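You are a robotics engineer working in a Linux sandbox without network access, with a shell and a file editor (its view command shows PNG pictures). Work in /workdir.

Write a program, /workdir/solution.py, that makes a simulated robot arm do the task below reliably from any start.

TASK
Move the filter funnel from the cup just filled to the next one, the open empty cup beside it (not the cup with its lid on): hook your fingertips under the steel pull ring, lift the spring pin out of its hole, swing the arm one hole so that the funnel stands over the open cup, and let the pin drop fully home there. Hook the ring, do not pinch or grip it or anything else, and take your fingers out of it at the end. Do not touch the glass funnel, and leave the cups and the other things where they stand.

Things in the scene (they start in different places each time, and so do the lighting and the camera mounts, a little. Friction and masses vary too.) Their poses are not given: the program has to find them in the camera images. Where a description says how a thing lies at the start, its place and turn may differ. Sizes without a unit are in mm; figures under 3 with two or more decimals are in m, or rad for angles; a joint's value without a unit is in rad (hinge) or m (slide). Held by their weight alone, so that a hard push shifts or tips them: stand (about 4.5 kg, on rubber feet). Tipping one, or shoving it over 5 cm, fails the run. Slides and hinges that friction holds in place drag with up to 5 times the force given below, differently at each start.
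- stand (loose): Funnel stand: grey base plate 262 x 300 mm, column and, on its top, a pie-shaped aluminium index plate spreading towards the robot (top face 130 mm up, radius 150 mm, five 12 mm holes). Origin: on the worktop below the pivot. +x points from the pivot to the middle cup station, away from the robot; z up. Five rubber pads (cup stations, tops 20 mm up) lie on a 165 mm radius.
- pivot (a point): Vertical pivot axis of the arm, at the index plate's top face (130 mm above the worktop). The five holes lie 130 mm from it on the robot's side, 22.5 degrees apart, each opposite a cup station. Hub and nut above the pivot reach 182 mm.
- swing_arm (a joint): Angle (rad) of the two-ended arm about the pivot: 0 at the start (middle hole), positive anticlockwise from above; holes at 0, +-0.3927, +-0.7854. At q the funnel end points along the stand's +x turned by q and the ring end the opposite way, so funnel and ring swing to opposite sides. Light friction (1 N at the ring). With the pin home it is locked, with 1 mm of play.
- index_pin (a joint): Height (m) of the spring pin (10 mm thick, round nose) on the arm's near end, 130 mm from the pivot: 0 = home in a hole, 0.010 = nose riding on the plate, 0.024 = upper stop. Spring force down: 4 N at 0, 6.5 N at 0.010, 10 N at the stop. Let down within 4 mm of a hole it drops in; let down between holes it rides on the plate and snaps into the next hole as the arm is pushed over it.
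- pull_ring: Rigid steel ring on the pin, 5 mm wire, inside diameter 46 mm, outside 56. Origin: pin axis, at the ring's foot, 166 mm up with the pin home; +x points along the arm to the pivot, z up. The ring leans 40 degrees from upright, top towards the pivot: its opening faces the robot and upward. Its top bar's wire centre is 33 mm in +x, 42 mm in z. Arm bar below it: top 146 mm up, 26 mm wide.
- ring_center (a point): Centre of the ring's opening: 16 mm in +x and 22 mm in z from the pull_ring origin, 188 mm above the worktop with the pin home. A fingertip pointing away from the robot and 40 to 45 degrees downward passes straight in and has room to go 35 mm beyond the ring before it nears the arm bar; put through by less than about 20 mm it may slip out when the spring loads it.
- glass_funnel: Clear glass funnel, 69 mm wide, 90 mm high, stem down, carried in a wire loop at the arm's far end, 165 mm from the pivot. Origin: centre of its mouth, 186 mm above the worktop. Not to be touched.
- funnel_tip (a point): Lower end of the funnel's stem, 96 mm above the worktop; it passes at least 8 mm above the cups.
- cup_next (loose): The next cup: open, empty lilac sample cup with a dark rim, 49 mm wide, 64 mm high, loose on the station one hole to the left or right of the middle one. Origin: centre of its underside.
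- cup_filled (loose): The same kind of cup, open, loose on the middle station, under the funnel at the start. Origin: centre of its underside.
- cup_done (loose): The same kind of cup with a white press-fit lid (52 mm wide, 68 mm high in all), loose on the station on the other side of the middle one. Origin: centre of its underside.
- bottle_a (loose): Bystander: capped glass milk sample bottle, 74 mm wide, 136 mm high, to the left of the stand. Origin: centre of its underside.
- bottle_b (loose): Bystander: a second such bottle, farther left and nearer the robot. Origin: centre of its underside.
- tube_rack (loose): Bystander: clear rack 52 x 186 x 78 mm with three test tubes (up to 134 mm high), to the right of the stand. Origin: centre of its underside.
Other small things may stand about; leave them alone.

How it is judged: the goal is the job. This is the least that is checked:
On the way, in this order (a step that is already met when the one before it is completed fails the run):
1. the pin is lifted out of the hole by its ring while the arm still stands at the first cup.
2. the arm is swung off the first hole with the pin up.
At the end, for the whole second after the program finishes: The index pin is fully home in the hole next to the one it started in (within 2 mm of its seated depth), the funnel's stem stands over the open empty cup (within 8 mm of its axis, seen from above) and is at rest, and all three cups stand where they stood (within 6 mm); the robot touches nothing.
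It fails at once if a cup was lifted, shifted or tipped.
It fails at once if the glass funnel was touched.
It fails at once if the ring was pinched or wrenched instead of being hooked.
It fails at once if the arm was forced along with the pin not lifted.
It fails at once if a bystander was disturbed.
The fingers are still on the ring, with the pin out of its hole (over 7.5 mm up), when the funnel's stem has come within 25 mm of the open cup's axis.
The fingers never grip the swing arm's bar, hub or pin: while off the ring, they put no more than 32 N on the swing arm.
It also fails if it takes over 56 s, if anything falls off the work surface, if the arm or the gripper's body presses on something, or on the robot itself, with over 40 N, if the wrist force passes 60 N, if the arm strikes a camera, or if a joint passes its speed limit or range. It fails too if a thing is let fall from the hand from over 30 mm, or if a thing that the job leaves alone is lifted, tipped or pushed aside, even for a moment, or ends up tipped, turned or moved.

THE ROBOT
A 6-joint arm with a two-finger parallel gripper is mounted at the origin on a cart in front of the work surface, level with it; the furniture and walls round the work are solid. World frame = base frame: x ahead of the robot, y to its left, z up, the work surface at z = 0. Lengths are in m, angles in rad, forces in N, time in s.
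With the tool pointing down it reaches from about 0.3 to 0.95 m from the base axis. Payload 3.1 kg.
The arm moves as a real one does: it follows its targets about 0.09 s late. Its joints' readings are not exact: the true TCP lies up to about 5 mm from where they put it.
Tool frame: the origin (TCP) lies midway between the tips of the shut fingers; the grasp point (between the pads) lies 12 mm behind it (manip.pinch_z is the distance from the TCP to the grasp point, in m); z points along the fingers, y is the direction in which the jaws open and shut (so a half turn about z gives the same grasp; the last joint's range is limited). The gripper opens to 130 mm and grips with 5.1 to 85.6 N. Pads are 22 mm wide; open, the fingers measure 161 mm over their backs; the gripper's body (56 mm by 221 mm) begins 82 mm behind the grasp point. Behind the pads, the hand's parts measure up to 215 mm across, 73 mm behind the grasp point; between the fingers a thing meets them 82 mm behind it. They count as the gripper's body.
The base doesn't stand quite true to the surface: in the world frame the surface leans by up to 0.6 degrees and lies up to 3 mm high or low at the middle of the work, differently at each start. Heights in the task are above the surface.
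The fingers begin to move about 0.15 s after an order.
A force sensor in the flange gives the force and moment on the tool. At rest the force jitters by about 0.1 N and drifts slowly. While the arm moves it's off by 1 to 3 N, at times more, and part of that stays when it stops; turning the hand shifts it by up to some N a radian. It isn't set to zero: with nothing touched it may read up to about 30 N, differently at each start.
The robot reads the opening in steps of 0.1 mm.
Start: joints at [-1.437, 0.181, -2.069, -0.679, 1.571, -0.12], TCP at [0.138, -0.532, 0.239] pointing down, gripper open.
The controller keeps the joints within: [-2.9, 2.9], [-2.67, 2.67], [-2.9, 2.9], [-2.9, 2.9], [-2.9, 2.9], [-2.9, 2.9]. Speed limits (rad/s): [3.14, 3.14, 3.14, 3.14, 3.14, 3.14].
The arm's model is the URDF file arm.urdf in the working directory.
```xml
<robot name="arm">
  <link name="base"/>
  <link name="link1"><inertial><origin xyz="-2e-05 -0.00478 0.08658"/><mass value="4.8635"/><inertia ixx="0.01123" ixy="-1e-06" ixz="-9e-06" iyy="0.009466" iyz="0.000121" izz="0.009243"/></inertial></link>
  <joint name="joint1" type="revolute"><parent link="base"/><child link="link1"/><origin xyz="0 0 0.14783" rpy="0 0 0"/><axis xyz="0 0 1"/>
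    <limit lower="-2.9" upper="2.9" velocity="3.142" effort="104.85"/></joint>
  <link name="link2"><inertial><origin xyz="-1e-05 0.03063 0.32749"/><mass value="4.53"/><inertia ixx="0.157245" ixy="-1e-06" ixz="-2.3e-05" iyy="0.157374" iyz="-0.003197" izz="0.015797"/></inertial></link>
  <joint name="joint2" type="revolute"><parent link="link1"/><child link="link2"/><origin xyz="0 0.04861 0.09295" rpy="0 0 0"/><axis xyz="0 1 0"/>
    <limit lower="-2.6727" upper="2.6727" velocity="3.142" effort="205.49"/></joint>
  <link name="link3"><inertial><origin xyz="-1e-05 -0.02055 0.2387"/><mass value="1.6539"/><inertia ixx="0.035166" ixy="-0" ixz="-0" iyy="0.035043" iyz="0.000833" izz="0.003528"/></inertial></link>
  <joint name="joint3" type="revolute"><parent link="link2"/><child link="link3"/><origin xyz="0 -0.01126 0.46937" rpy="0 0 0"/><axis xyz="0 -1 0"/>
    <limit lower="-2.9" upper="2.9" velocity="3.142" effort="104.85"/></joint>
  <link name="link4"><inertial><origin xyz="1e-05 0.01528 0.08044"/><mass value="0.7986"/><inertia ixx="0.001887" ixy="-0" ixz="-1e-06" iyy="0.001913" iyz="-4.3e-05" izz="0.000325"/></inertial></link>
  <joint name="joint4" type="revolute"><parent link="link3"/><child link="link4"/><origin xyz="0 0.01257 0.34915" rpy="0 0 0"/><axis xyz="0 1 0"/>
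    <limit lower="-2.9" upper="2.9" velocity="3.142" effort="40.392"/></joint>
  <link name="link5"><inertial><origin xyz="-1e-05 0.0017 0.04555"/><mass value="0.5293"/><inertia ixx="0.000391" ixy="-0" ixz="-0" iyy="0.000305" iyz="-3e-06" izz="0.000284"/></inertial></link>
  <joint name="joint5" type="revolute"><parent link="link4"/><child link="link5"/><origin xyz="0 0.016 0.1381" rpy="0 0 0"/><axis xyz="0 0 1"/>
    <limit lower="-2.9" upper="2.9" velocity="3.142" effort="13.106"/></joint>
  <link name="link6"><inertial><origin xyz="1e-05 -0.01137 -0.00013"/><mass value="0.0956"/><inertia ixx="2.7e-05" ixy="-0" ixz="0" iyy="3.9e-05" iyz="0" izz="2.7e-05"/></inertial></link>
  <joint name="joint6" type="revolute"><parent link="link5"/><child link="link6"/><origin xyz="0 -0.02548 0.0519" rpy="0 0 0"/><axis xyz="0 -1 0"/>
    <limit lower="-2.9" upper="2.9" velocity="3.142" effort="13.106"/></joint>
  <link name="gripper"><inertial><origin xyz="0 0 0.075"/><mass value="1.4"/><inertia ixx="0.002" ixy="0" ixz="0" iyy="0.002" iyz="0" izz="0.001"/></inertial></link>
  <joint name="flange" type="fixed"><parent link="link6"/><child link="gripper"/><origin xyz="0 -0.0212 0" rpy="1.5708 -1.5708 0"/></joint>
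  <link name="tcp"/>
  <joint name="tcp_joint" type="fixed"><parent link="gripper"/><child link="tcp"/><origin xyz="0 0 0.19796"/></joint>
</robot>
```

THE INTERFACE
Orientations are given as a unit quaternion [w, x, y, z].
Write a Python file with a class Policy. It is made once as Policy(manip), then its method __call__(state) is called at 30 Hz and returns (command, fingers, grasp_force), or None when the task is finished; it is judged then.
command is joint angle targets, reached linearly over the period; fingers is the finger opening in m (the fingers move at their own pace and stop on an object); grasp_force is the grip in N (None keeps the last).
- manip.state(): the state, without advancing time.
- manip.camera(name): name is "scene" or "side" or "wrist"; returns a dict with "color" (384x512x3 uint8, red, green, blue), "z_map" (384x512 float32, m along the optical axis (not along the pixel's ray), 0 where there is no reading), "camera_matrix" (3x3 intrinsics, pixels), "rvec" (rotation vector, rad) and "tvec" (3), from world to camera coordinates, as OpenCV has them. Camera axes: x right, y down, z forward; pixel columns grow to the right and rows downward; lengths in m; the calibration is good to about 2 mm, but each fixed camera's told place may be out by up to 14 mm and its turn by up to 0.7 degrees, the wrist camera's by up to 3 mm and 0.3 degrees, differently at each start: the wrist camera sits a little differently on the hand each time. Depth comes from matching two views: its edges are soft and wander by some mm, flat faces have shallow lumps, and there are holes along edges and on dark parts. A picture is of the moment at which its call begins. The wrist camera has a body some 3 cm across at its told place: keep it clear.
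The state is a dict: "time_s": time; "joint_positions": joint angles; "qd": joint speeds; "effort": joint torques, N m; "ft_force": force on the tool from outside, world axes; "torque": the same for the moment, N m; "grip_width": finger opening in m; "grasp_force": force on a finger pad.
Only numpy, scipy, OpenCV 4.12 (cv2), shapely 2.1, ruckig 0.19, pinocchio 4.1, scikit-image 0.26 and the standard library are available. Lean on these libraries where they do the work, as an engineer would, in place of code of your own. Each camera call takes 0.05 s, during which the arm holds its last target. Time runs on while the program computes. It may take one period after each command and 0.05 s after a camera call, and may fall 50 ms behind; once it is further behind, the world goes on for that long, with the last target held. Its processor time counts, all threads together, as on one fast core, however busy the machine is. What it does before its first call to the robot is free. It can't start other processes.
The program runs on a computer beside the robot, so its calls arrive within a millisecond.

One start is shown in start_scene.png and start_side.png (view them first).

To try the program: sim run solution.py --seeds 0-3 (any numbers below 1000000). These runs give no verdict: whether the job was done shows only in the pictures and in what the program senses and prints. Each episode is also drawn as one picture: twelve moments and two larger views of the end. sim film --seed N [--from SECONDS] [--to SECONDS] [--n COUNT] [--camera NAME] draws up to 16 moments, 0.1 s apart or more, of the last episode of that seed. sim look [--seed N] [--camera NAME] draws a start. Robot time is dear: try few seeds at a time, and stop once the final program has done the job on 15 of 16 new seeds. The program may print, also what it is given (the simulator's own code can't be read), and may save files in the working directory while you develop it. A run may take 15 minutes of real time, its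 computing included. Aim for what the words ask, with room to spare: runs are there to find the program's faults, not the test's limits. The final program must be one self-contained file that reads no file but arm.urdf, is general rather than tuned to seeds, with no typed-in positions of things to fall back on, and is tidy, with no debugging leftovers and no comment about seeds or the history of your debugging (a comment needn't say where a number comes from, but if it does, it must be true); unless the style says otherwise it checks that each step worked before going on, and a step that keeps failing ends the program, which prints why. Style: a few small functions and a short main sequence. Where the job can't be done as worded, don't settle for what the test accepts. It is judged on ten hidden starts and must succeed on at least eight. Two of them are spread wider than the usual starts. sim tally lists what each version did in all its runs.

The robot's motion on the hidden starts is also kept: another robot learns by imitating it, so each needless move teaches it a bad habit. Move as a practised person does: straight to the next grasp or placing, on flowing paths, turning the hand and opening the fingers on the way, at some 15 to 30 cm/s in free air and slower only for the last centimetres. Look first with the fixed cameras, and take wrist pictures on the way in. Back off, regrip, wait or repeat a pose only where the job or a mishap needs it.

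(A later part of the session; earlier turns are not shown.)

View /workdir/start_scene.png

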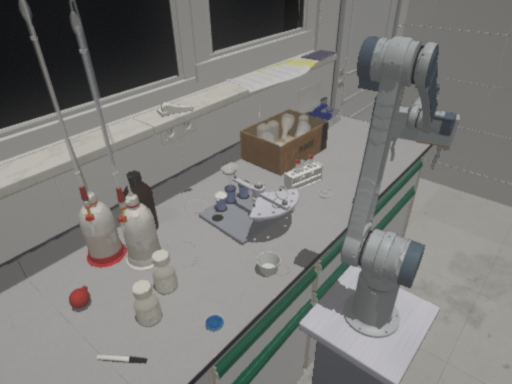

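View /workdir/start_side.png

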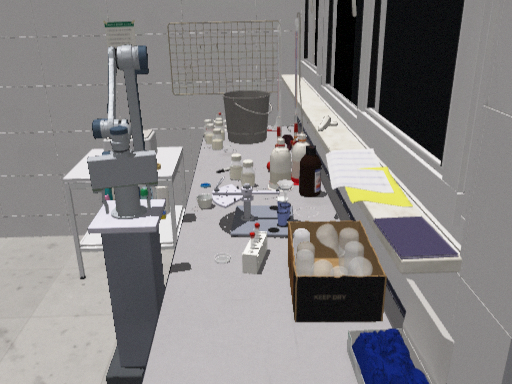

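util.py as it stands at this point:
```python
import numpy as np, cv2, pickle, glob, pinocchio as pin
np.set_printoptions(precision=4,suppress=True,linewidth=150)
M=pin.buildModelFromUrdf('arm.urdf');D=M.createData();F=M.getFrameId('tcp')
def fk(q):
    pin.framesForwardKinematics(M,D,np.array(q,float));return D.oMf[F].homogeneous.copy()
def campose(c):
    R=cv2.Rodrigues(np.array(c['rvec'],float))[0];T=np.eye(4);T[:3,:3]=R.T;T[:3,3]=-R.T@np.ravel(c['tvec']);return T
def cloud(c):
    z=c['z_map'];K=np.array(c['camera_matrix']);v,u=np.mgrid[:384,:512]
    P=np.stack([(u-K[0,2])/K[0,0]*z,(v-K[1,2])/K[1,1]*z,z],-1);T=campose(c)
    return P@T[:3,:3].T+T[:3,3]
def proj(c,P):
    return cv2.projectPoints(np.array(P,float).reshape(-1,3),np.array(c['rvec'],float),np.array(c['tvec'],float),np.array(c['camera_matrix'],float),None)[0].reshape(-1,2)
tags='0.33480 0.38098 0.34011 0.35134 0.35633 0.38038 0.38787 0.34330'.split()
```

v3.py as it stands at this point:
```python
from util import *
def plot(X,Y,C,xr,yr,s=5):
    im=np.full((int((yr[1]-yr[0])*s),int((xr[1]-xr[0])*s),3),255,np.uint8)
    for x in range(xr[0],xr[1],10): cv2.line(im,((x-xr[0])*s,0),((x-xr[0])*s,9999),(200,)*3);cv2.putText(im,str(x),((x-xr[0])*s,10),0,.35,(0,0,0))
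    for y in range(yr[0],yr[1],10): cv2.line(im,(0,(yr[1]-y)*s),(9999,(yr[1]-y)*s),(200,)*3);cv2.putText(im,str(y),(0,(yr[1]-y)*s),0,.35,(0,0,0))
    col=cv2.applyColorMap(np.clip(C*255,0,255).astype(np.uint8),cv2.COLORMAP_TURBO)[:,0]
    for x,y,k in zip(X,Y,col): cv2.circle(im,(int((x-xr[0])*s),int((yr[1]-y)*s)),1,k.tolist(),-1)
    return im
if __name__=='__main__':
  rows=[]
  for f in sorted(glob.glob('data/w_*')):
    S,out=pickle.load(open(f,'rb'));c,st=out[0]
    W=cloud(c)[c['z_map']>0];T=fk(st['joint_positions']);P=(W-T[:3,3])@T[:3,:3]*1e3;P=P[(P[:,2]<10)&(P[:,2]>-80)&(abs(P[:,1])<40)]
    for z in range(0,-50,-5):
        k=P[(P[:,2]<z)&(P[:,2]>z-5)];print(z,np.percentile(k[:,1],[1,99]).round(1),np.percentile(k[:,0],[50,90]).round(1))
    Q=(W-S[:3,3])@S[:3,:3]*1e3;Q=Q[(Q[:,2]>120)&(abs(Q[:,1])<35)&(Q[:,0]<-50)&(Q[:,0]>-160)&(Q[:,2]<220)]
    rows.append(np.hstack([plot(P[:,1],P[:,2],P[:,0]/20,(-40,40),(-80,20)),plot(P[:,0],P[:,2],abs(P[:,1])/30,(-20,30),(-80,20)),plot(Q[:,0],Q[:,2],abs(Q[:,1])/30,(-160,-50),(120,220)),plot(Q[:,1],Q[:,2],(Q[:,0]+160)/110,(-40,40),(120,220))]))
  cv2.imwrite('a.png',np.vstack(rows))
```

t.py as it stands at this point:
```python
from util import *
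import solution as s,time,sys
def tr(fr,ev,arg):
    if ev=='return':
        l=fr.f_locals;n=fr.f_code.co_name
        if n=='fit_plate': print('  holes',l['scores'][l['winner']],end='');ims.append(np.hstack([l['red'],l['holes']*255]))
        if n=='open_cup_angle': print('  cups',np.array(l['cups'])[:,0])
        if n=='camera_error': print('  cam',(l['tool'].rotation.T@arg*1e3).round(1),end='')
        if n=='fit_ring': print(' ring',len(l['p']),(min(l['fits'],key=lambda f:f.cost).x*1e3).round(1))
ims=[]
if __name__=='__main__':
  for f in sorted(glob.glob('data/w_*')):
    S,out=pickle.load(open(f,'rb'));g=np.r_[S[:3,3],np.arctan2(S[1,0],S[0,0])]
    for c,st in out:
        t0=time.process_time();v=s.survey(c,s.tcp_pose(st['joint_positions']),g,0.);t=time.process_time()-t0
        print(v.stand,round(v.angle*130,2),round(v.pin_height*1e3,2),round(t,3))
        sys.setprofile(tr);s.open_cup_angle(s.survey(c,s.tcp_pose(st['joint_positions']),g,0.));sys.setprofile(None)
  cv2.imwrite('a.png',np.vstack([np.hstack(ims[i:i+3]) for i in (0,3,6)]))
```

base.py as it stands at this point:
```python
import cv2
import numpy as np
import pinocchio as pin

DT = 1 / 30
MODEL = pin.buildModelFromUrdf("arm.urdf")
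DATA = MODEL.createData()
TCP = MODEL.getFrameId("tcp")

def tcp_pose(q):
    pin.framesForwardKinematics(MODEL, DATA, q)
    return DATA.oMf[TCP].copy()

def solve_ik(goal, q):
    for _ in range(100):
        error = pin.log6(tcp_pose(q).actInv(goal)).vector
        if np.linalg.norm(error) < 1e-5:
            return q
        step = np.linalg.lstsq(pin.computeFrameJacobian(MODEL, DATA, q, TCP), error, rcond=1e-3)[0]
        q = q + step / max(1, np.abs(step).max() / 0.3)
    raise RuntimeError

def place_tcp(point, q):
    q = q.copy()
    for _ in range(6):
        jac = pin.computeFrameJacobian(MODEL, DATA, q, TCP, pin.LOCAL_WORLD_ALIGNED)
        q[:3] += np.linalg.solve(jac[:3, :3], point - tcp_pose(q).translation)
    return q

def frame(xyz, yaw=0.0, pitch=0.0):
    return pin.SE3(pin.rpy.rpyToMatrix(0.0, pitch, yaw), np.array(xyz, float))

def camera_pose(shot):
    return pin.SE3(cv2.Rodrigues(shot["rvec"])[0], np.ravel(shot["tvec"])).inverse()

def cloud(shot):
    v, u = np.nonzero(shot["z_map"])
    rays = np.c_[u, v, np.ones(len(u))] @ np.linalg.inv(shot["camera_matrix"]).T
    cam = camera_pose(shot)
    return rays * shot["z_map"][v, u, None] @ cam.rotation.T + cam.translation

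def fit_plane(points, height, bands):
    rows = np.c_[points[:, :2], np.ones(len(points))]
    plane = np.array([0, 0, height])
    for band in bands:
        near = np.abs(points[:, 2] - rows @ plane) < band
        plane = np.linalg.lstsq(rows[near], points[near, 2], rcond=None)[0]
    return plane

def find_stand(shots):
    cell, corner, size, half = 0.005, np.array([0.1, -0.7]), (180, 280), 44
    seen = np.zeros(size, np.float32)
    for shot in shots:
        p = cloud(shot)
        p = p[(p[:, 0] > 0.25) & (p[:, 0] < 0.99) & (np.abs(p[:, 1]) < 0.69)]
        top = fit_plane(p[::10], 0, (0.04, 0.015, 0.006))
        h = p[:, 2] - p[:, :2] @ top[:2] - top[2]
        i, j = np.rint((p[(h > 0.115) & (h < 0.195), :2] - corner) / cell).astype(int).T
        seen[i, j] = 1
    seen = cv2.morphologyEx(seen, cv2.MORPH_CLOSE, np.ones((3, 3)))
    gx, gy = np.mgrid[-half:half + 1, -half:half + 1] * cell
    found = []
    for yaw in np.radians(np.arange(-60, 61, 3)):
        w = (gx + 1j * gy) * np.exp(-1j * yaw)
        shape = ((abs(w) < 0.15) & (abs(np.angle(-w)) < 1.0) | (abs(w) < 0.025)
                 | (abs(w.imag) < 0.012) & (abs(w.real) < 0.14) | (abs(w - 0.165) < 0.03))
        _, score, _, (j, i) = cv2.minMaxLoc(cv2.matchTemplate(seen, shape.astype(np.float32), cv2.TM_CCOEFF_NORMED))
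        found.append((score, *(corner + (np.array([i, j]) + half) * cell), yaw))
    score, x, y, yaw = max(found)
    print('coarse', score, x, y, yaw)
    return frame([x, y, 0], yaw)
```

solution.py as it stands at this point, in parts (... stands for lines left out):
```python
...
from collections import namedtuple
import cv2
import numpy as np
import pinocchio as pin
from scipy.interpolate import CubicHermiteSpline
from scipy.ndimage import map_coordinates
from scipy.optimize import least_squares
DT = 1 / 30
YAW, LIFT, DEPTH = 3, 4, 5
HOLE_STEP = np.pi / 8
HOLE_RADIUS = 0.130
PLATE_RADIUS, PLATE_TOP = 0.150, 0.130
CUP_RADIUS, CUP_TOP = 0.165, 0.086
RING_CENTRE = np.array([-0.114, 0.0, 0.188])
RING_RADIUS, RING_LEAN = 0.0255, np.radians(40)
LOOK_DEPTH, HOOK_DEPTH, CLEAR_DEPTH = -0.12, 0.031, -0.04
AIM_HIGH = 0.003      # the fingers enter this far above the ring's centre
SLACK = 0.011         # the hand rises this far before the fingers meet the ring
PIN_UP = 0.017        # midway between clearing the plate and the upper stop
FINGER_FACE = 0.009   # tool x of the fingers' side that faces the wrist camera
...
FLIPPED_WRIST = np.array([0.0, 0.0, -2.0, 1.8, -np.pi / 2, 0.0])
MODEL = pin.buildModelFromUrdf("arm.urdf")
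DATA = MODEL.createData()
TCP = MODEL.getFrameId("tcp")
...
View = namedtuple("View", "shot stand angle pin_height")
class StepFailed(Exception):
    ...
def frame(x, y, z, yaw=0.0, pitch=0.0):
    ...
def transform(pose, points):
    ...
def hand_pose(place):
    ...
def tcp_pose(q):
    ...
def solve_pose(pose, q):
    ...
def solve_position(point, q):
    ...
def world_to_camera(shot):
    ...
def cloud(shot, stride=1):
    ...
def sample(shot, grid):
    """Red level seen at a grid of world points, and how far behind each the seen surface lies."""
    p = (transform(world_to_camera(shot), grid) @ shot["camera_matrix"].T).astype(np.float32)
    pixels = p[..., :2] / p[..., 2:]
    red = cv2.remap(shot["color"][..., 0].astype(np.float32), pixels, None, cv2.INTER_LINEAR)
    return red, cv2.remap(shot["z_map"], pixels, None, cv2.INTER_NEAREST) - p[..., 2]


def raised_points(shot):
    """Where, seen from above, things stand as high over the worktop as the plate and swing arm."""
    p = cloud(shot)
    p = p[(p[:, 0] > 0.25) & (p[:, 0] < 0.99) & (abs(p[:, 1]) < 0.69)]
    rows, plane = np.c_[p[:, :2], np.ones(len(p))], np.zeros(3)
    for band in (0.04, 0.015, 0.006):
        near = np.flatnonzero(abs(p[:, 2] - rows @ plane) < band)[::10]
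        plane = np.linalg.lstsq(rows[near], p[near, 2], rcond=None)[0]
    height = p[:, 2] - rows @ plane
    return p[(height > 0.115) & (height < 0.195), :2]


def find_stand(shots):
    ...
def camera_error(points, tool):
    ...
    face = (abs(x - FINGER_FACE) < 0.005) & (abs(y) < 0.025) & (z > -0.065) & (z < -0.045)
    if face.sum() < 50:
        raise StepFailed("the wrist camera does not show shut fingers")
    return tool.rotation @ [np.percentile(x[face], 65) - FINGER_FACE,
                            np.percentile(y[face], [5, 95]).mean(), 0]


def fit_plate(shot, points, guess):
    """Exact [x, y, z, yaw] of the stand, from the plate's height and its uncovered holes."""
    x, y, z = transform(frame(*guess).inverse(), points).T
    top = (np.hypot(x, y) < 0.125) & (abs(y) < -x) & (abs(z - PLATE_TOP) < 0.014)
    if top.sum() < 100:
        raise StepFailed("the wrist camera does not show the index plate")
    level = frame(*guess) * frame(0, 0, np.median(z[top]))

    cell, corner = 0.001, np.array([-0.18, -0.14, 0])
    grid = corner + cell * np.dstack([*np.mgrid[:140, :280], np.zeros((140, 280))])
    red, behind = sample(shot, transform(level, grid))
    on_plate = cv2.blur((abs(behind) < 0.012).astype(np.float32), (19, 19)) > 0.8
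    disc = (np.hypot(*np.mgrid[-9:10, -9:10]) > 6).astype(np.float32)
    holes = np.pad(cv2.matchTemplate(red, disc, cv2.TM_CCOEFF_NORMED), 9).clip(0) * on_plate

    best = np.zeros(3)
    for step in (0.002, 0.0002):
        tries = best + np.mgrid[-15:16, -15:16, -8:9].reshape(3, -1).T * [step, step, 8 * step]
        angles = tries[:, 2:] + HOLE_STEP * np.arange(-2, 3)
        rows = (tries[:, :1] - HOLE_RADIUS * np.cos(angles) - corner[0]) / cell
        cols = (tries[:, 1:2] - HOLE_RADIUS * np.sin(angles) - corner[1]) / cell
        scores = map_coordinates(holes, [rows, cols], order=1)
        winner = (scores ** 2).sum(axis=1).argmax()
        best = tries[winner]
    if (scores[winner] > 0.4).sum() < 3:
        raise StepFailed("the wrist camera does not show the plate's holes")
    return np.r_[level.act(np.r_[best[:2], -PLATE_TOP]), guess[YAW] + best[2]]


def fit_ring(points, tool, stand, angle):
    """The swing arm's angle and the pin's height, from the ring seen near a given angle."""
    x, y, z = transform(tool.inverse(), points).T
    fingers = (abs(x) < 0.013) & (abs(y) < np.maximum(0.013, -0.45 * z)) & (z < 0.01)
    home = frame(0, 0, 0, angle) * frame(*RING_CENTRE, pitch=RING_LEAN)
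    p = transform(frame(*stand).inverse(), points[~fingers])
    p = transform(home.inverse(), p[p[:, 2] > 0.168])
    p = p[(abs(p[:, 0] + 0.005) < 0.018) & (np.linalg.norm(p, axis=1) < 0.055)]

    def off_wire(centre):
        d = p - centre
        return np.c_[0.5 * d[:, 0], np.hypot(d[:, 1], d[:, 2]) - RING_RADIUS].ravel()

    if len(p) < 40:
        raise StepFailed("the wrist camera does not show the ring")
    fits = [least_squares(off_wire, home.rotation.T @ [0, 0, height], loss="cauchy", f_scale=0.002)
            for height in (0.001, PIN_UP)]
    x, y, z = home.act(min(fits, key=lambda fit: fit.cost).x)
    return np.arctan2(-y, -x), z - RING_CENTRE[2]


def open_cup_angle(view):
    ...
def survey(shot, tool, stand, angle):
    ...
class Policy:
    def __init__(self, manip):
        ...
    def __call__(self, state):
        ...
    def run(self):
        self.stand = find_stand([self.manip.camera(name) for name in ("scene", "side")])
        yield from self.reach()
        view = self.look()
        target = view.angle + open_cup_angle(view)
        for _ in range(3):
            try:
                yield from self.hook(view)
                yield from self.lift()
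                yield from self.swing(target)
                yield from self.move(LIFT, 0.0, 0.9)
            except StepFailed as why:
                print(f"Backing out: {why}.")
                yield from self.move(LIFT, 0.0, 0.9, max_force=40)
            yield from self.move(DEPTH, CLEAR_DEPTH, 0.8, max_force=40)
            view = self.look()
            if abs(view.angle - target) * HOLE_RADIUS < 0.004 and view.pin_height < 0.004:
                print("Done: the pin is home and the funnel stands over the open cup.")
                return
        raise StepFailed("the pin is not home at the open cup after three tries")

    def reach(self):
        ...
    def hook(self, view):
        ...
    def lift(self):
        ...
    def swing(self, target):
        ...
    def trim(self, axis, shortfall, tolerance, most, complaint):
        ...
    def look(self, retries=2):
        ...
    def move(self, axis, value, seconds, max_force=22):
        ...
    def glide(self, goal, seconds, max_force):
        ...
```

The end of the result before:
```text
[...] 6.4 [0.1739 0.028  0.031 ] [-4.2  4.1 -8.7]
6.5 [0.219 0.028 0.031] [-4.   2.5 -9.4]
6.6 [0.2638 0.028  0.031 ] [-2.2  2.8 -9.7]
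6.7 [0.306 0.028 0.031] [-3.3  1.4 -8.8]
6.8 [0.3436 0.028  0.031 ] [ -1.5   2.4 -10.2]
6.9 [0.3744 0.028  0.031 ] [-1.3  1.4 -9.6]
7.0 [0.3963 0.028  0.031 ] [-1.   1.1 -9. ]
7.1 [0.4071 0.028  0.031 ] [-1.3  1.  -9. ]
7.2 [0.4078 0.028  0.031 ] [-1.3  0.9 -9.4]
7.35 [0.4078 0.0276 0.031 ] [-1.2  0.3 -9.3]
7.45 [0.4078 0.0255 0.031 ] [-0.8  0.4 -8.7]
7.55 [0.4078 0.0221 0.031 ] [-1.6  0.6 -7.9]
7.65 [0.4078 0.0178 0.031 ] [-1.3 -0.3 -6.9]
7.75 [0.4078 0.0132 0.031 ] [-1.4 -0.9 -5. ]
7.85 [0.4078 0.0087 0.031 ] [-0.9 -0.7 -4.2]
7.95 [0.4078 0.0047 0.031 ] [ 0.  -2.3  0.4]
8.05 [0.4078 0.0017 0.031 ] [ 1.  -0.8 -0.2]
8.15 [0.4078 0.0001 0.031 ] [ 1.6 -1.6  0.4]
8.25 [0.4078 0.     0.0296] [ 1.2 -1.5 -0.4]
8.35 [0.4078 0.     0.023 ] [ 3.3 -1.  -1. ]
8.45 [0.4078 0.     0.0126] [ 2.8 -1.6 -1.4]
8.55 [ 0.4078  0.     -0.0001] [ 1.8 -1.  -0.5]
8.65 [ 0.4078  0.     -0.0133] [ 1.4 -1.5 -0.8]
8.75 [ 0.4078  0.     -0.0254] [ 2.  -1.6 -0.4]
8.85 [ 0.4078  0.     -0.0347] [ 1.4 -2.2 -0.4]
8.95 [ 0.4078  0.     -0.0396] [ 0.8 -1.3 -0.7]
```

```bash
cd /workdir; cat > v4.py <<'E'
from util import *
import sys
rows=[]
for t in sys.argv[1:]:
    L=pickle.load(open(f'data/r_{t}.pkl','rb'));S=L['shots'];S=S[:3]+S[-1:]
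    rows.append(np.hstack([c[0]['color'][40:300,:,::-1] for c in S]))
    rows.append(np.hstack([(cv2.applyColorMap(np.clip(cloud(c[0])[...,2]/.25*255,0,255).astype(np.uint8),cv2.COLORMAP_TURBO)*(c[0]['z_map']>0)[...,None])[40:300] for c in S]))
cv2.imwrite('a.png',np.vstack(rows))
E
python3 v4.py 0.38098 0.34011
```

View /workdir/a.png

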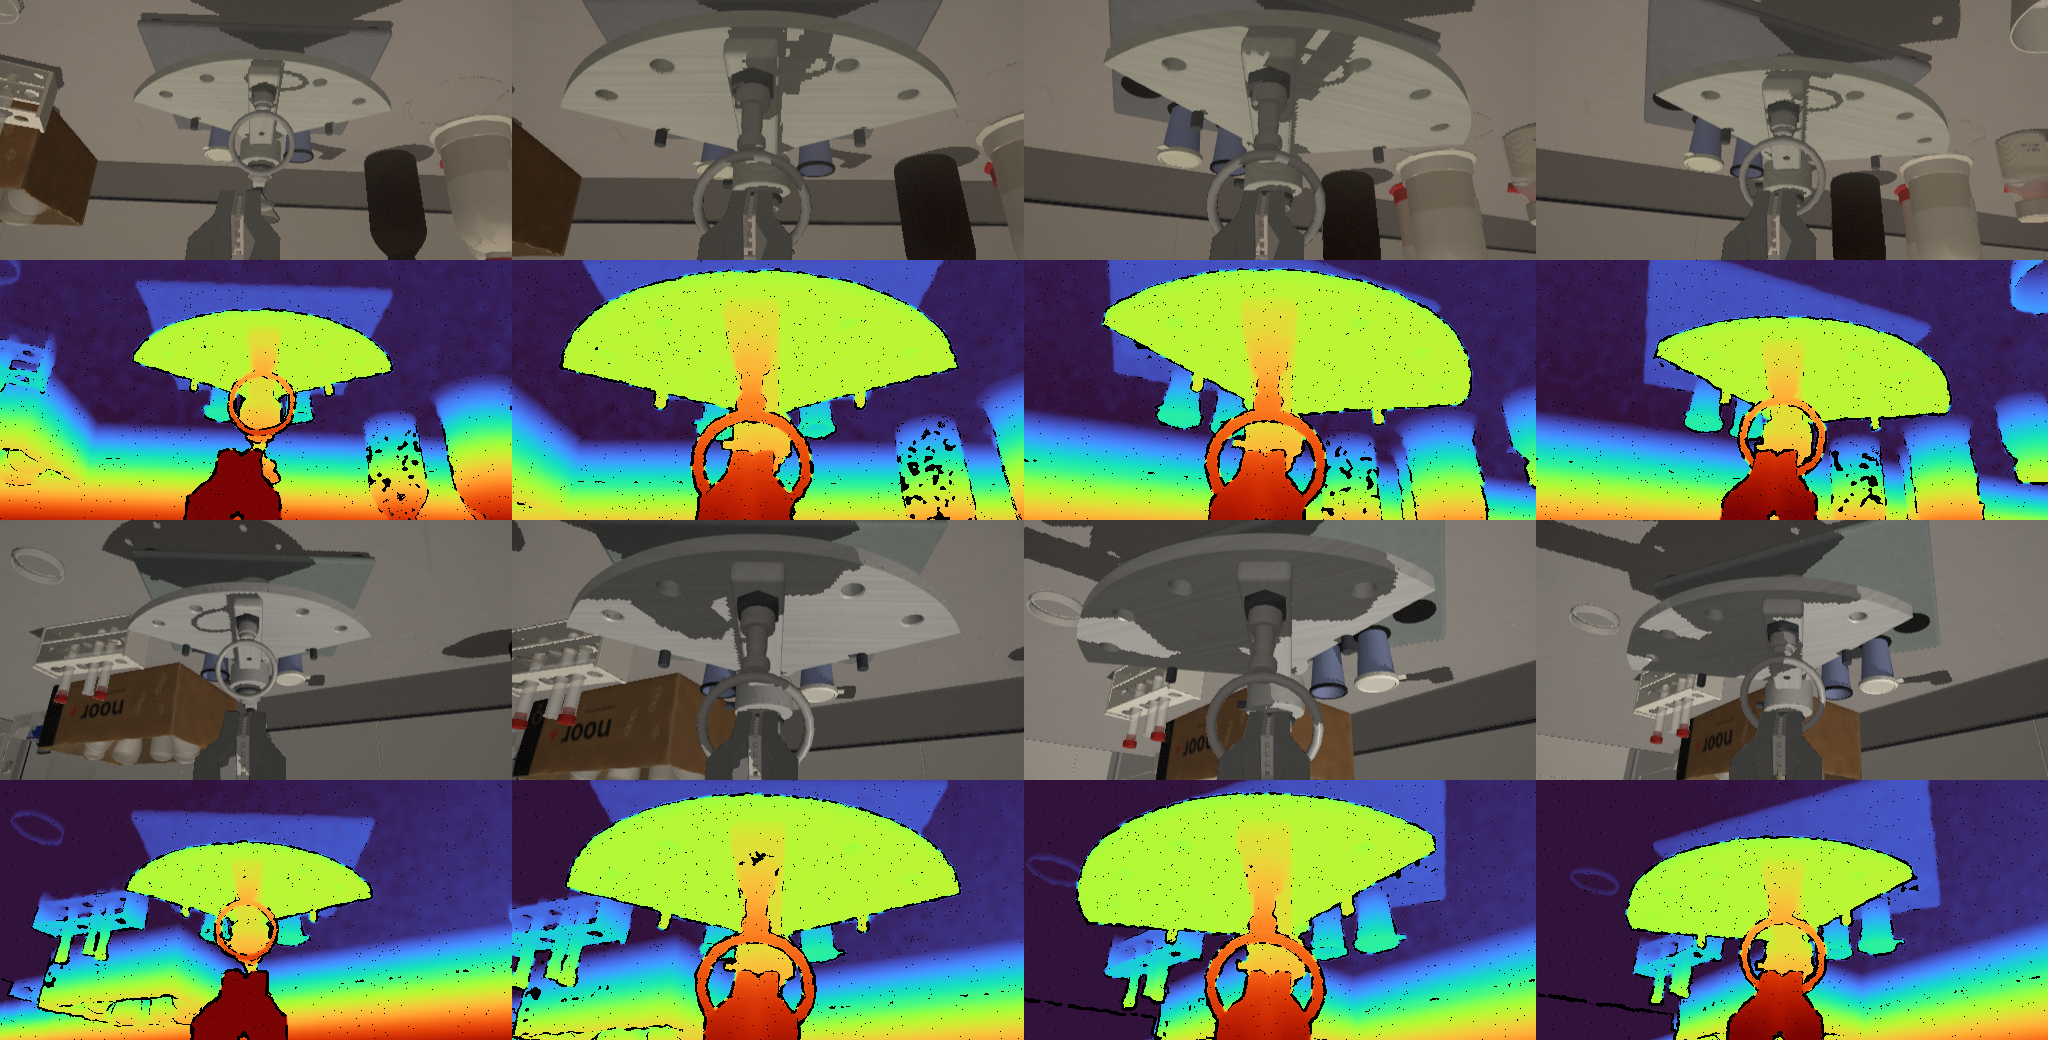

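```bash
cd /workdir; cat > v5.py <<'E'
from util import *
from v3 import plot
import solution as s
r=[]
for t,st in (('0.38098',[0.5422,-0.1199,0.0048,0.0156]),('0.34011',[0.5187,-0.21,0.0023,-0.5144])):
    L=pickle.load(open(f'data/r_{t}.pkl','rb'));a=[]
    for i in (0,1,2):
        sh,tool,_,_=L['shots'][i];P=s.cloud(sh);P=P-s.camera_error(P,pin.SE3(tool));P=s.transform(s.frame(*st).inverse(),P)*1e3;P=P[abs(P[:,2]-130)<4]
        im=plot(P[:,0],P[:,1],(P[:,2]-126)/8,(-170,30),(-150,150),3);cv2.circle(im,(510,450),450,(0,0,255))
        for k in (1,-1): cv2.line(im,(510,450),(int(510-500*np.cos(1)),int(450+k*500*np.sin(1))),(0,0,255))
        a.append(im)
    r.append(np.hstack(a))
cv2.imwrite('a.png',np.vstack(r))
E
python3 v5.py
```

View /workdir/a.png

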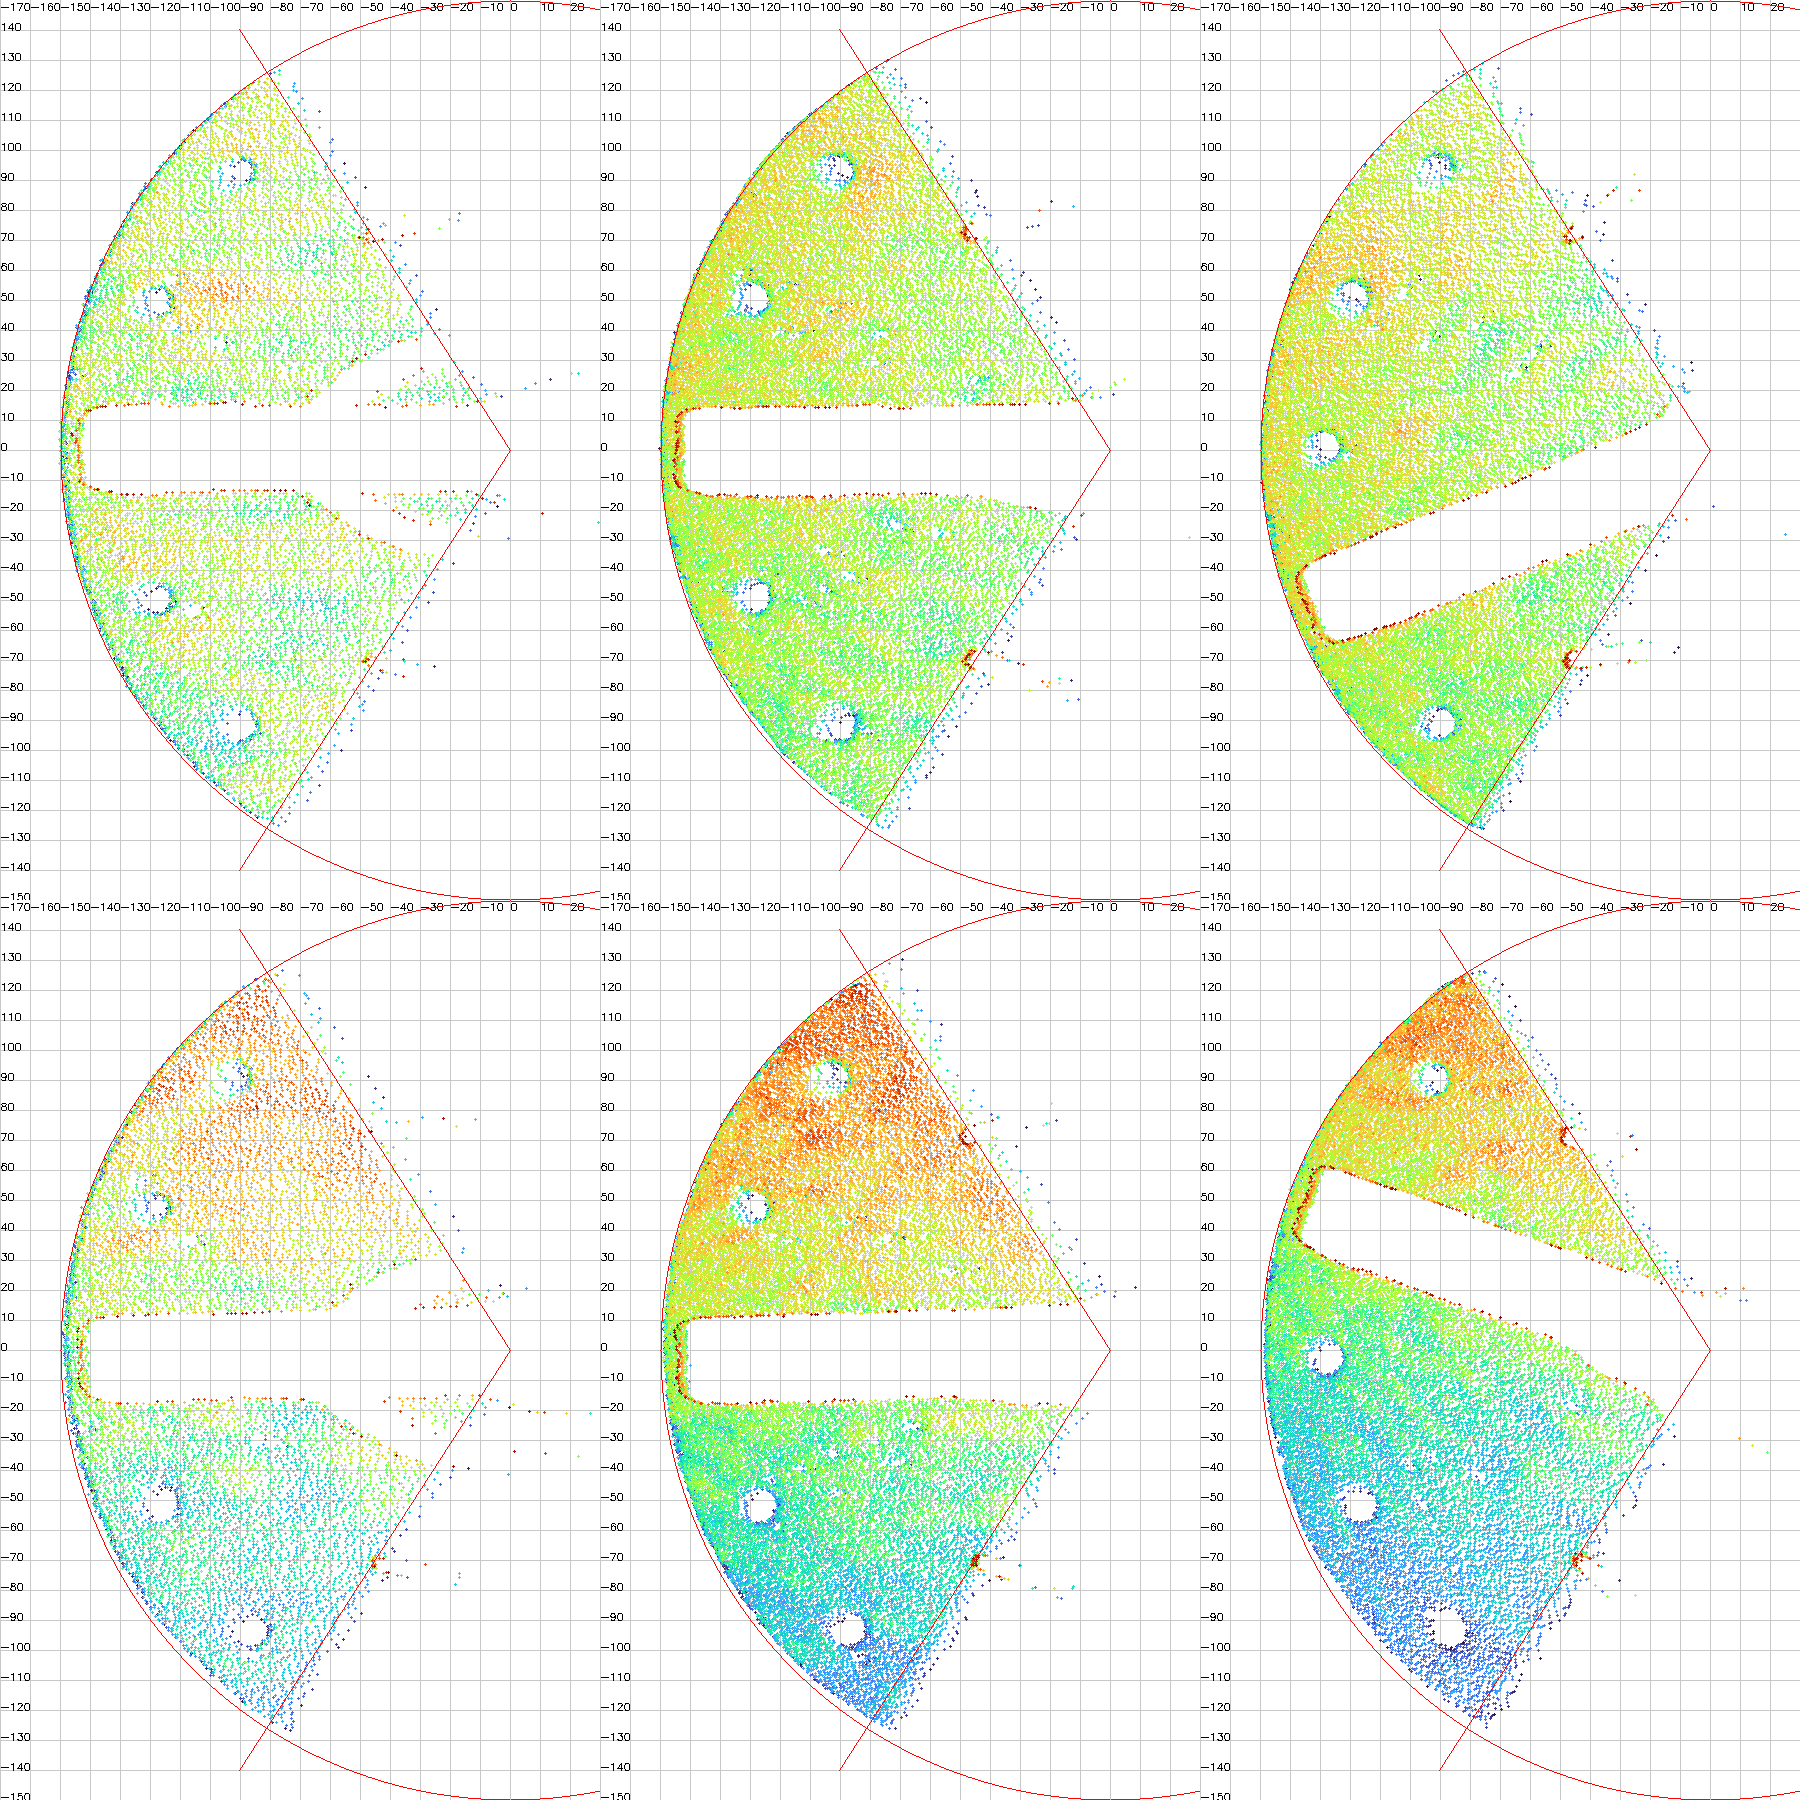

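```bash
cd /workdir; python3 - <<'E'
s=open('solution.py').read()
a=s.index("    rows, plane = np.c_[p[:, :2]");b=s.index("    return p[(height > 0.115)")
s=s[:a]+"""    plane = fit_plane(p[::10], 0.0, (0.04, 0.015, 0.006))
    height = transform(plane.inverse(), p)[:, 2]
"""+s[b:]
s=s.replace("def raised_points",'''def fit_plane(points, height, bands):
    """Frame of the nearly level plane near a height, fitted within ever narrower bands."""
    rows, plane = np.c_[points[:, :2], np.ones(len(points))], np.array([0, 0, height])
    for band in bands:
        near = abs(points[:, 2] - rows @ plane) < band
        if near.sum() < 100:
            raise StepFailed(f"no flat face is in view {height:.2f} m up")
        plane = np.linalg.lstsq(rows[near], points[near, 2], rcond=None)[0]
    return pin.SE3(pin.rpy.rpyToMatrix(plane[1], -plane[0], 0.0), plane * [0, 0, 1])


def raised_points''')
a=s.index("def fit_plate");b=s.index("def fit_ring")
s=s[:a]+'''def fit_plate(shot, points, guess):
    """Exact [x, y, z, yaw] of the stand, from the plate's face and the dents its holes make in depth."""
    p = transform(frame(*guess).inverse(), points)
    p = p[(np.hypot(p[:, 0], p[:, 1]) < HOLE_RADIUS) & (abs(p[:, 1]) < -p[:, 0])]
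    face = frame(*guess) * fit_plane(p, PLATE_TOP, (0.015, 0.006, 0.003, 0.002))

    cell, corner = 0.001, np.array([-0.18, -0.14, 0])
    grid = corner + cell * np.dstack([*np.mgrid[:140, :280], np.zeros((140, 280))])
    _, behind = sample(shot, transform(face, grid))
    dent = np.where(abs(behind) < 0.015, behind.clip(0, 0.006), 0).astype(np.float32)
    disc = (np.hypot(*np.mgrid[-9:10, -9:10]) < 6).astype(np.float32)
    holes = np.pad(cv2.matchTemplate(dent, disc, cv2.TM_CCOEFF_NORMED), 9).clip(0)

    # Search over the middle hole's shift and the plate's turn about it, coarsely and then finely.
    best = np.zeros(3)
    for step in (0.002, 0.0003):
        tries = best + np.mgrid[-17:18, -17:18, -8:9].reshape(3, -1).T * [step, step, 10 * step]
        turns = np.exp(1j * tries[:, 2:])
        pivots = tries[:, :1] + 1j * tries[:, 1:2] + HOLE_RADIUS * (turns - 1)
        w = pivots - HOLE_RADIUS * turns * np.exp(1j * HOLE_STEP * np.arange(-2, 3))
        scores = map_coordinates(holes, [(w.real - corner[0]) / cell, (w.imag - corner[1]) / cell], order=1)
        winner = (scores ** 2).sum(axis=1).argmax()
        best, pivot = tries[winner], pivots[winner, 0]
    if (scores[winner] > 0.45).sum() < 3:
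        raise StepFailed("the wrist camera does not show the plate's holes")
    x, y, z = face.act(np.array([pivot.real, pivot.imag, 0]))
    return np.array([x, y, z - PLATE_TOP, guess[YAW] + best[2]])


'''+s[b:]
s=s.replace("""    x, y, z = face.act(np.array([pivot.real, pivot.imag, 0]))
    return np.array([x, y, z - PLATE_TOP, guess[YAW] + best[2]])""","""    at_pivot, at_pin = transform(face, np.array([[pivot.real, pivot.imag, 0], [-HOLE_RADIUS, 0, 0]]))
    return np.r_[at_pivot[:2], at_pin[2] - PLATE_TOP, guess[YAW] + best[2]]""")
s=s.replace("view.pin_height < 0.004","view.pin_height < 0.005")
open('solution.py','w').write(s)
E
sed -i "s/l\['red'\],/l['dent']*40000,/" t.py
cat > t2.py <<'E'
from t import *
for t in sys.argv[1:]:
    L=pickle.load(open(f'data/r_{t}.pkl','rb'));print(t)
    for sh,tool,st,a in L['shots']:
        sys.setprofile(tr);v=s.survey(sh,pin.SE3(tool),st,a);sys.setprofile(None)
        print(v.stand,round(a*130,1),round(v.angle*130,2),round(v.pin_height*1e3,2))
E
OMP_NUM_THREADS=1 python3 t.py; python3 t2.py 0.38098 0.34011
```

View /workdir/a.png

```text
[ 0.5191 -0.2096  0.002  -0.4832] 0.37 -0.23 0.051
  cam [-0.8  1.4  0. ]  holes [0.8044 0.8275 0.9973 0.6327 0.8184] ring 139 [ 2.1 -0.3  1.5]
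  cups [ 65.     171.9229]
[ 0.5194 -0.209   0.0019 -0.4822] 0.62 0.34 0.04
  cam [-0.8  1.2  0. ]  holes [0.8208 0.7656 0.     0.6188 0.756 ] ring 157 [ 1.2 -0.5  1.5]
  cups [ 63.5703 173.3359]
[ 0.5201 -0.209   0.002  -0.4822] 1.2 0.73 0.039
  cam [-0.9  1.2  0. ]  holes [0.7747 0.8783 0.     0.8736 0.6906] ring 217 [ 0.3 -1.   1.2]
  cups [ 66.4834 174.457 ]
[ 0.5692  0.0097  0.0062 -0.2124] 1.71 0.2 0.04
  cam [ 1.2  0.3 -0. ]  holes [0.7932 0.7863 0.7738 0.7295 0.8293] ring 144 [ 1.6 -1.5  1.6]
  cups [202.8594  60.375 ]
[ 0.5686  0.012   0.006  -0.1984] 1.73 0.48 0.039
  cam [1.2 0.2 0. ]  holes [0.7706 0.69   1.     0.777  0.8203] ring 166 [ 1.6 -1.5  2. ]
  cups [203.7793  60.8193]
[ 0.5703  0.0103  0.006  -0.2064] 1.26 0.88 0.041
  cam [ 1.2  0.1 -0. ]  holes [0.7413 0.8131 0.9171 0.7755 0.7911] ring 215 [-0.6 -1.1  0.6]
  cups [205.584   61.6089]
[ 0.5409 -0.1206  0.005   0.0094] -0.06 0.03 0.041
  cam [ 0.2 -0.8 -0. ]  holes [0.8583 0.8028 0.0344 0.7406 0.7992] ring 159 [2.6 0.1 2.2]
  cups [173.      78.9297]
[ 0.5409 -0.1197  0.005   0.0214] -0.59 0.18 0.041
  cam [ 0.2 -0.7 -0. ]  holes [0.8629 0.7909 0.8254 0.8464 0.8215] ring 230 [1.9 0.5 1.8]
  cups [175.2383  79.6963]
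[ 0.5418 -0.12    0.0049  0.0094] 0.52 0.37 0.042
  cam [ 0.2 -1.  -0. ]  holes [0.8182 0.8408 0.     0.8157 0.7891] ring 276 [ 0.8 -0.4  1.2]
  cups [175.9165  78.8184]
0.38098
  cam [ 0.1 -1.  -0. ]  holes [0.5967 0.6356 1.     0.7483 0.6689] ring 177 [ 0.8 -0.3  0.8]
[ 0.5429 -0.1202  0.0051  0.0094] 0.0 0.32 0.06
  cam [ 0.3 -1.  -0. ]  holes [0.8242 0.7734 0.8254 0.8187 0.7949] ring 765 [-10.7  -0.6  13.4]
[ 0.5421 -0.1183  0.005   0.0206] -0.1 0.68 17.11
  cam [ 0.2 -0.8 -0. ]  holes [0.8195 0.8693 0.8286 0.     0.8277] ring 783 [-10.1   1.1  13.9]
[ 0.5416 -0.1191  0.0053  0.0216] 51.0 49.71 17.13
  cam [ 0.1 -1.  -0. ]  holes [0.8094 0.7911 0.8432 0.     0.8602] ring 261 [0.7 0.4 0.9]
[ 0.5422 -0.1199  0.0048  0.0156] 51.0 50.52 0.25
0.34011
  cam [-0.8  1.2  0. ]  holes [0.7673 0.7284 0.9171 0.7833 0.7812] ring 146 [ 2.  -1.3  1.5]
[ 0.5196 -0.2086  0.0022 -0.4832] 0.0 1.49 -0.09
  cam [-0.8  1.4  0. ]  holes [0.8136 0.8579 0.     0.7905 0.7677] ring 738 [-10.3   2.1  13.5]
[ 0.5196 -0.2085  0.0021 -0.4822] 4.3 1.85 16.93
  cam [-0.9  1.3  0. ]  holes [0.8174 0.     0.8584 0.8552 0.7835] ring 730 [-11.1  -0.3  14.7]
[ 0.5204 -0.2082  0.0013 -0.4852] -46.8 -46.5 18.42
  cam [-0.8  1.5  0. ]  holes [0.7404 0.     0.8612 0.8474 0.8543] ring 744 [-10.8  -0.5  14.9]
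[ 0.5208 -0.2075  0.0014 -0.4792] -46.8 -46.24 18.41
  cam [-0.7  1.3  0. ]  holes [0.8029 0.     0.8573 0.8213 0.79  ] ring 748 [-10.6   0.3  15. ]
[ 0.5205 -0.2076  0.0016 -0.4762] -46.8 -47.11 18.3
  cam [-0.9  1.3  0. ]  holes [0.868  0.7468 0.7628 0.6295 0.6766] ring 277 [-0.3  3.   2. ]
[ 0.52   -0.209   0.0012 -0.4762] -46.8 -50.29 1.72
  cam [-0.9  1.4  0. ]  holes [0.8369 0.     0.7954 0.745  0.7759] ring 276 [0.  2.1 2.3]
[ 0.5202 -0.208   0.0012 -0.4762] -46.8 -49.17 1.74
  cam [-0.9  1.4  0. ]  holes [0.8662 0.     0.8486 0.8209 0.8295] ring 263 [0.1 2.  2.2]
[ 0.5203 -0.2078  0.0011 -0.4762] -46.8 -49.13 1.64
[ WARN:0@1.221] global loadsave.cpp:1063 imwrite_ Unsupported depth image for selected encoder is fallbacked to CV_8U.
```

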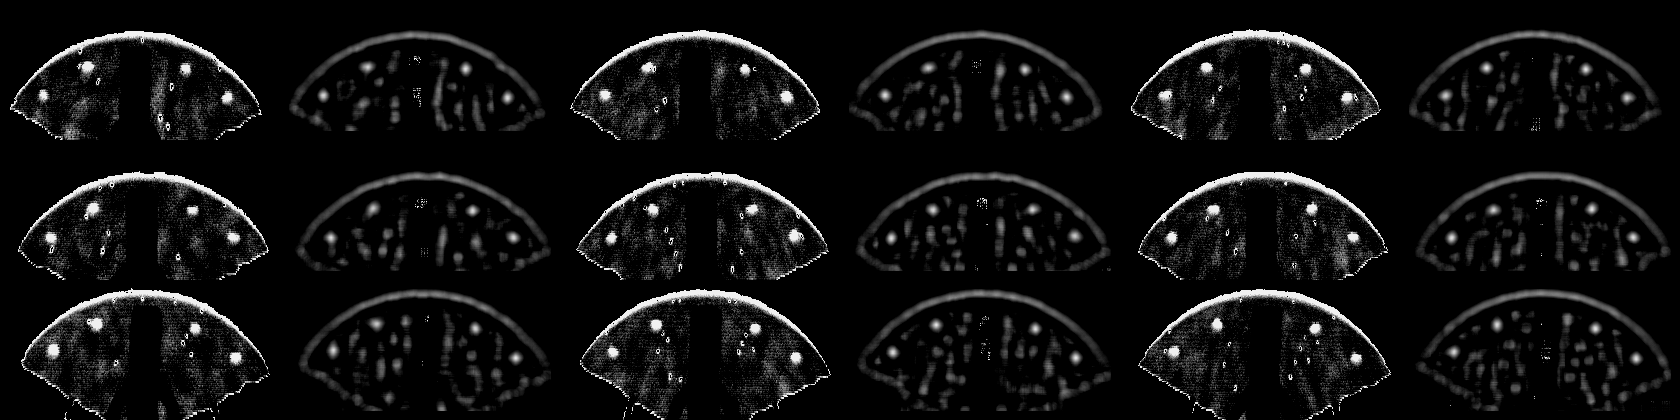

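```bash
cd /workdir; python3 - <<'E'
s=open('solution.py').read()
o="""    disc = (np.hypot(*np.mgrid[-9:10, -9:10]) < 6).astype(np.float32)
    holes = np.pad(cv2.matchTemplate(dent, disc, cv2.TM_CCOEFF_NORMED), 9).clip(0)
"""
assert o in s
s=s.replace(o,"""    disc = np.hypot(*np.mgrid[-9:10, -9:10]) < 6
    holes = cv2.filter2D(dent, -1, disc / disc.sum() - ~disc / (~disc).sum()).clip(0)
""")
s=s.replace("behind.clip(0, 0.006), 0)","(behind / 0.006).clip(0, 1), 0)").replace("> 0.45).sum()","> 0.4).sum()")
open('solution.py','w').write(s)
E
sed -i "s/40000/255/" t.py
OMP_NUM_THREADS=1 python3 t.py; python3 t2.py 0.38098 0.34011
```

```text
[ 0.5191 -0.2089  0.002  -0.4852] 1.25 -0.23 0.049
  cam [-0.8  1.4  0. ]  holes [0.6648 0.6715 0.     0.6088 0.5978] ring 139 [ 2.4 -1.1  1.7]
  cups [ 65.3369 171.9561]
[ 0.5195 -0.2087  0.0019 -0.4822] 0.97 0.34 0.039
  cam [-0.8  1.2  0. ]  holes [0.676  0.6013 0.     0.5448 0.5876] ring 157 [ 1.2 -0.8  1.5]
  cups [ 63.6255 173.2852]
[ 0.5201 -0.209   0.002  -0.4822] 1.2 0.73 0.04
  cam [-0.9  1.2  0. ]  holes [0.6363 0.7301 0.     0.7211 0.552 ] ring 217 [ 0.3 -1.   1.2]
  cups [ 66.4834 174.457 ]
[ 0.5695  0.0095  0.0062 -0.2154] 1.99 0.2 0.04
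  cam [ 1.2  0.3 -0. ]  holes [0.6378 0.6319 0.     0.5973 0.6753] ring 146 [ 1.4 -1.7  1.4]
  cups [202.8936  60.3047]
[ 0.5695  0.0121  0.006  -0.1984] 2.05 0.48 0.036
  cam [1.2 0.2 0. ]  holes [0.6416 0.59   0.     0.6758 0.6938] ring 166 [ 0.9 -1.8  1.4]
  cups [203.8379  60.9082]
[ 0.5698  0.0108  0.006  -0.2034] 1.33 0.87 0.038
  cam [ 1.2  0.1 -0. ]  holes [0.607  0.6936 0.     0.6242 0.6596] ring 215 [-0.1 -1.2  1. ]
  cups [205.4375  61.5625]
[ 0.5409 -0.1206  0.005   0.0094] -0.06 0.03 0.089
  cam [ 0.2 -0.8 -0. ]  holes [0.721  0.654  0.     0.6231 0.6453] ring 159 [2.6 0.1 2.2]
  cups [173.      78.9297]
[ 0.5415 -0.1193  0.005   0.0214] -0.22 0.18 0.088
  cam [ 0.2 -0.7 -0. ]  holes [0.6941 0.6883 0.     0.726  0.6352] ring 230 [1.4 0.2 1.4]
  cups [175.2676  79.6836]
[ 0.5418 -0.1196  0.0049  0.0124] 0.58 0.37 0.088
  cam [ 0.2 -1.  -0. ]  holes [0.6382 0.6892 0.     0.6529 0.6462] ring 276 [ 0.8 -0.5  1.2]
  cups [175.9824  79.2529]
0.38098
  cam [ 0.1 -1.  -0. ]  holes [0.661  0.5637 0.     0.6908 0.5494] ring 173 [ 2.5 -0.   2.2]
[ 0.5406 -0.1199  0.0051  0.0154] 0.0 0.03 0.06
  cam [ 0.3 -1.  -0. ]  holes [0.7262 0.6862 0.     0.6906 0.6648] ring 765 [-10.2  -0.3  13.8]
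[ 0.5416 -0.1186  0.005   0.0206] -0.1 0.35 17.11
  cam [ 0.2 -0.8 -0. ]  holes [0.6421 0.7318 0.6787 0.     0.6924] ring 783 [-10.1   1.1  13.9]
[ 0.5416 -0.1191  0.0053  0.0216] 51.0 49.71 17.13
  cam [ 0.1 -1.  -0. ]  holes [0.5711 0.6555 0.6884 0.     0.7151] ring 261 [0.7 0.4 0.9]
[ 0.5422 -0.1199  0.0048  0.0156] 51.0 50.52 0.25
0.34011
  cam [-0.8  1.2  0. ]  holes [0.6674 0.6255 0.     0.6553 0.6329] ring 146 [ 2.4 -1.1  1.9]
[ 0.5193 -0.2079  0.0022 -0.4772] 0.0 1.27 -0.1
  cam [-0.8  1.4  0. ]  holes [0.6823 0.7359 0.     0.6595 0.6402] ring 738 [-10.3   2.1  13.5]
[ 0.5196 -0.2085  0.0021 -0.4822] 4.3 1.85 16.93
  cam [-0.9  1.3  0. ]  holes [0.6726 0.     0.712  0.7109 0.6191] ring 730 [-11.1  -0.3  14.7]
[ 0.5204 -0.2082  0.0013 -0.4852] -46.8 -46.5 18.42
  cam [-0.8  1.5  0. ]  holes [0.6299 0.     0.7215 0.6918 0.6903] ring 744 [-10.8  -0.5  14.9]
[ 0.5208 -0.2075  0.0014 -0.4792] -46.8 -46.24 18.41
  cam [-0.7  1.3  0. ]  holes [0.6835 0.     0.7137 0.6575 0.6328] ring 748 [-10.6   0.3  15. ]
[ 0.5205 -0.2076  0.0016 -0.4762] -46.8 -47.11 18.3
  cam [-0.9  1.3  0. ]  holes [0.699  0.     0.7247 0.6274 0.5992] ring 277 [0.2 2.  2.4]
[ 0.5203 -0.2078  0.0012 -0.4762] -46.8 -49.1 1.72
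  cam [-0.9  1.4  0. ]  holes [0.6829 0.     0.6689 0.6131 0.5507] ring 276 [0.  2.1 2.3]
[ 0.5202 -0.208   0.0012 -0.4762] -46.8 -49.17 1.74
  cam [-0.9  1.4  0. ]  holes [0.7291 0.     0.6812 0.6876 0.6223] ring 263 [0.1 2.  2.2]
[ 0.5203 -0.2078  0.0011 -0.4762] -46.8 -49.13 1.64
[ WARN:0@1.939] global loadsave.cpp:1063 imwrite_ Unsupported depth image for selected encoder is fallbacked to CV_8U.
```

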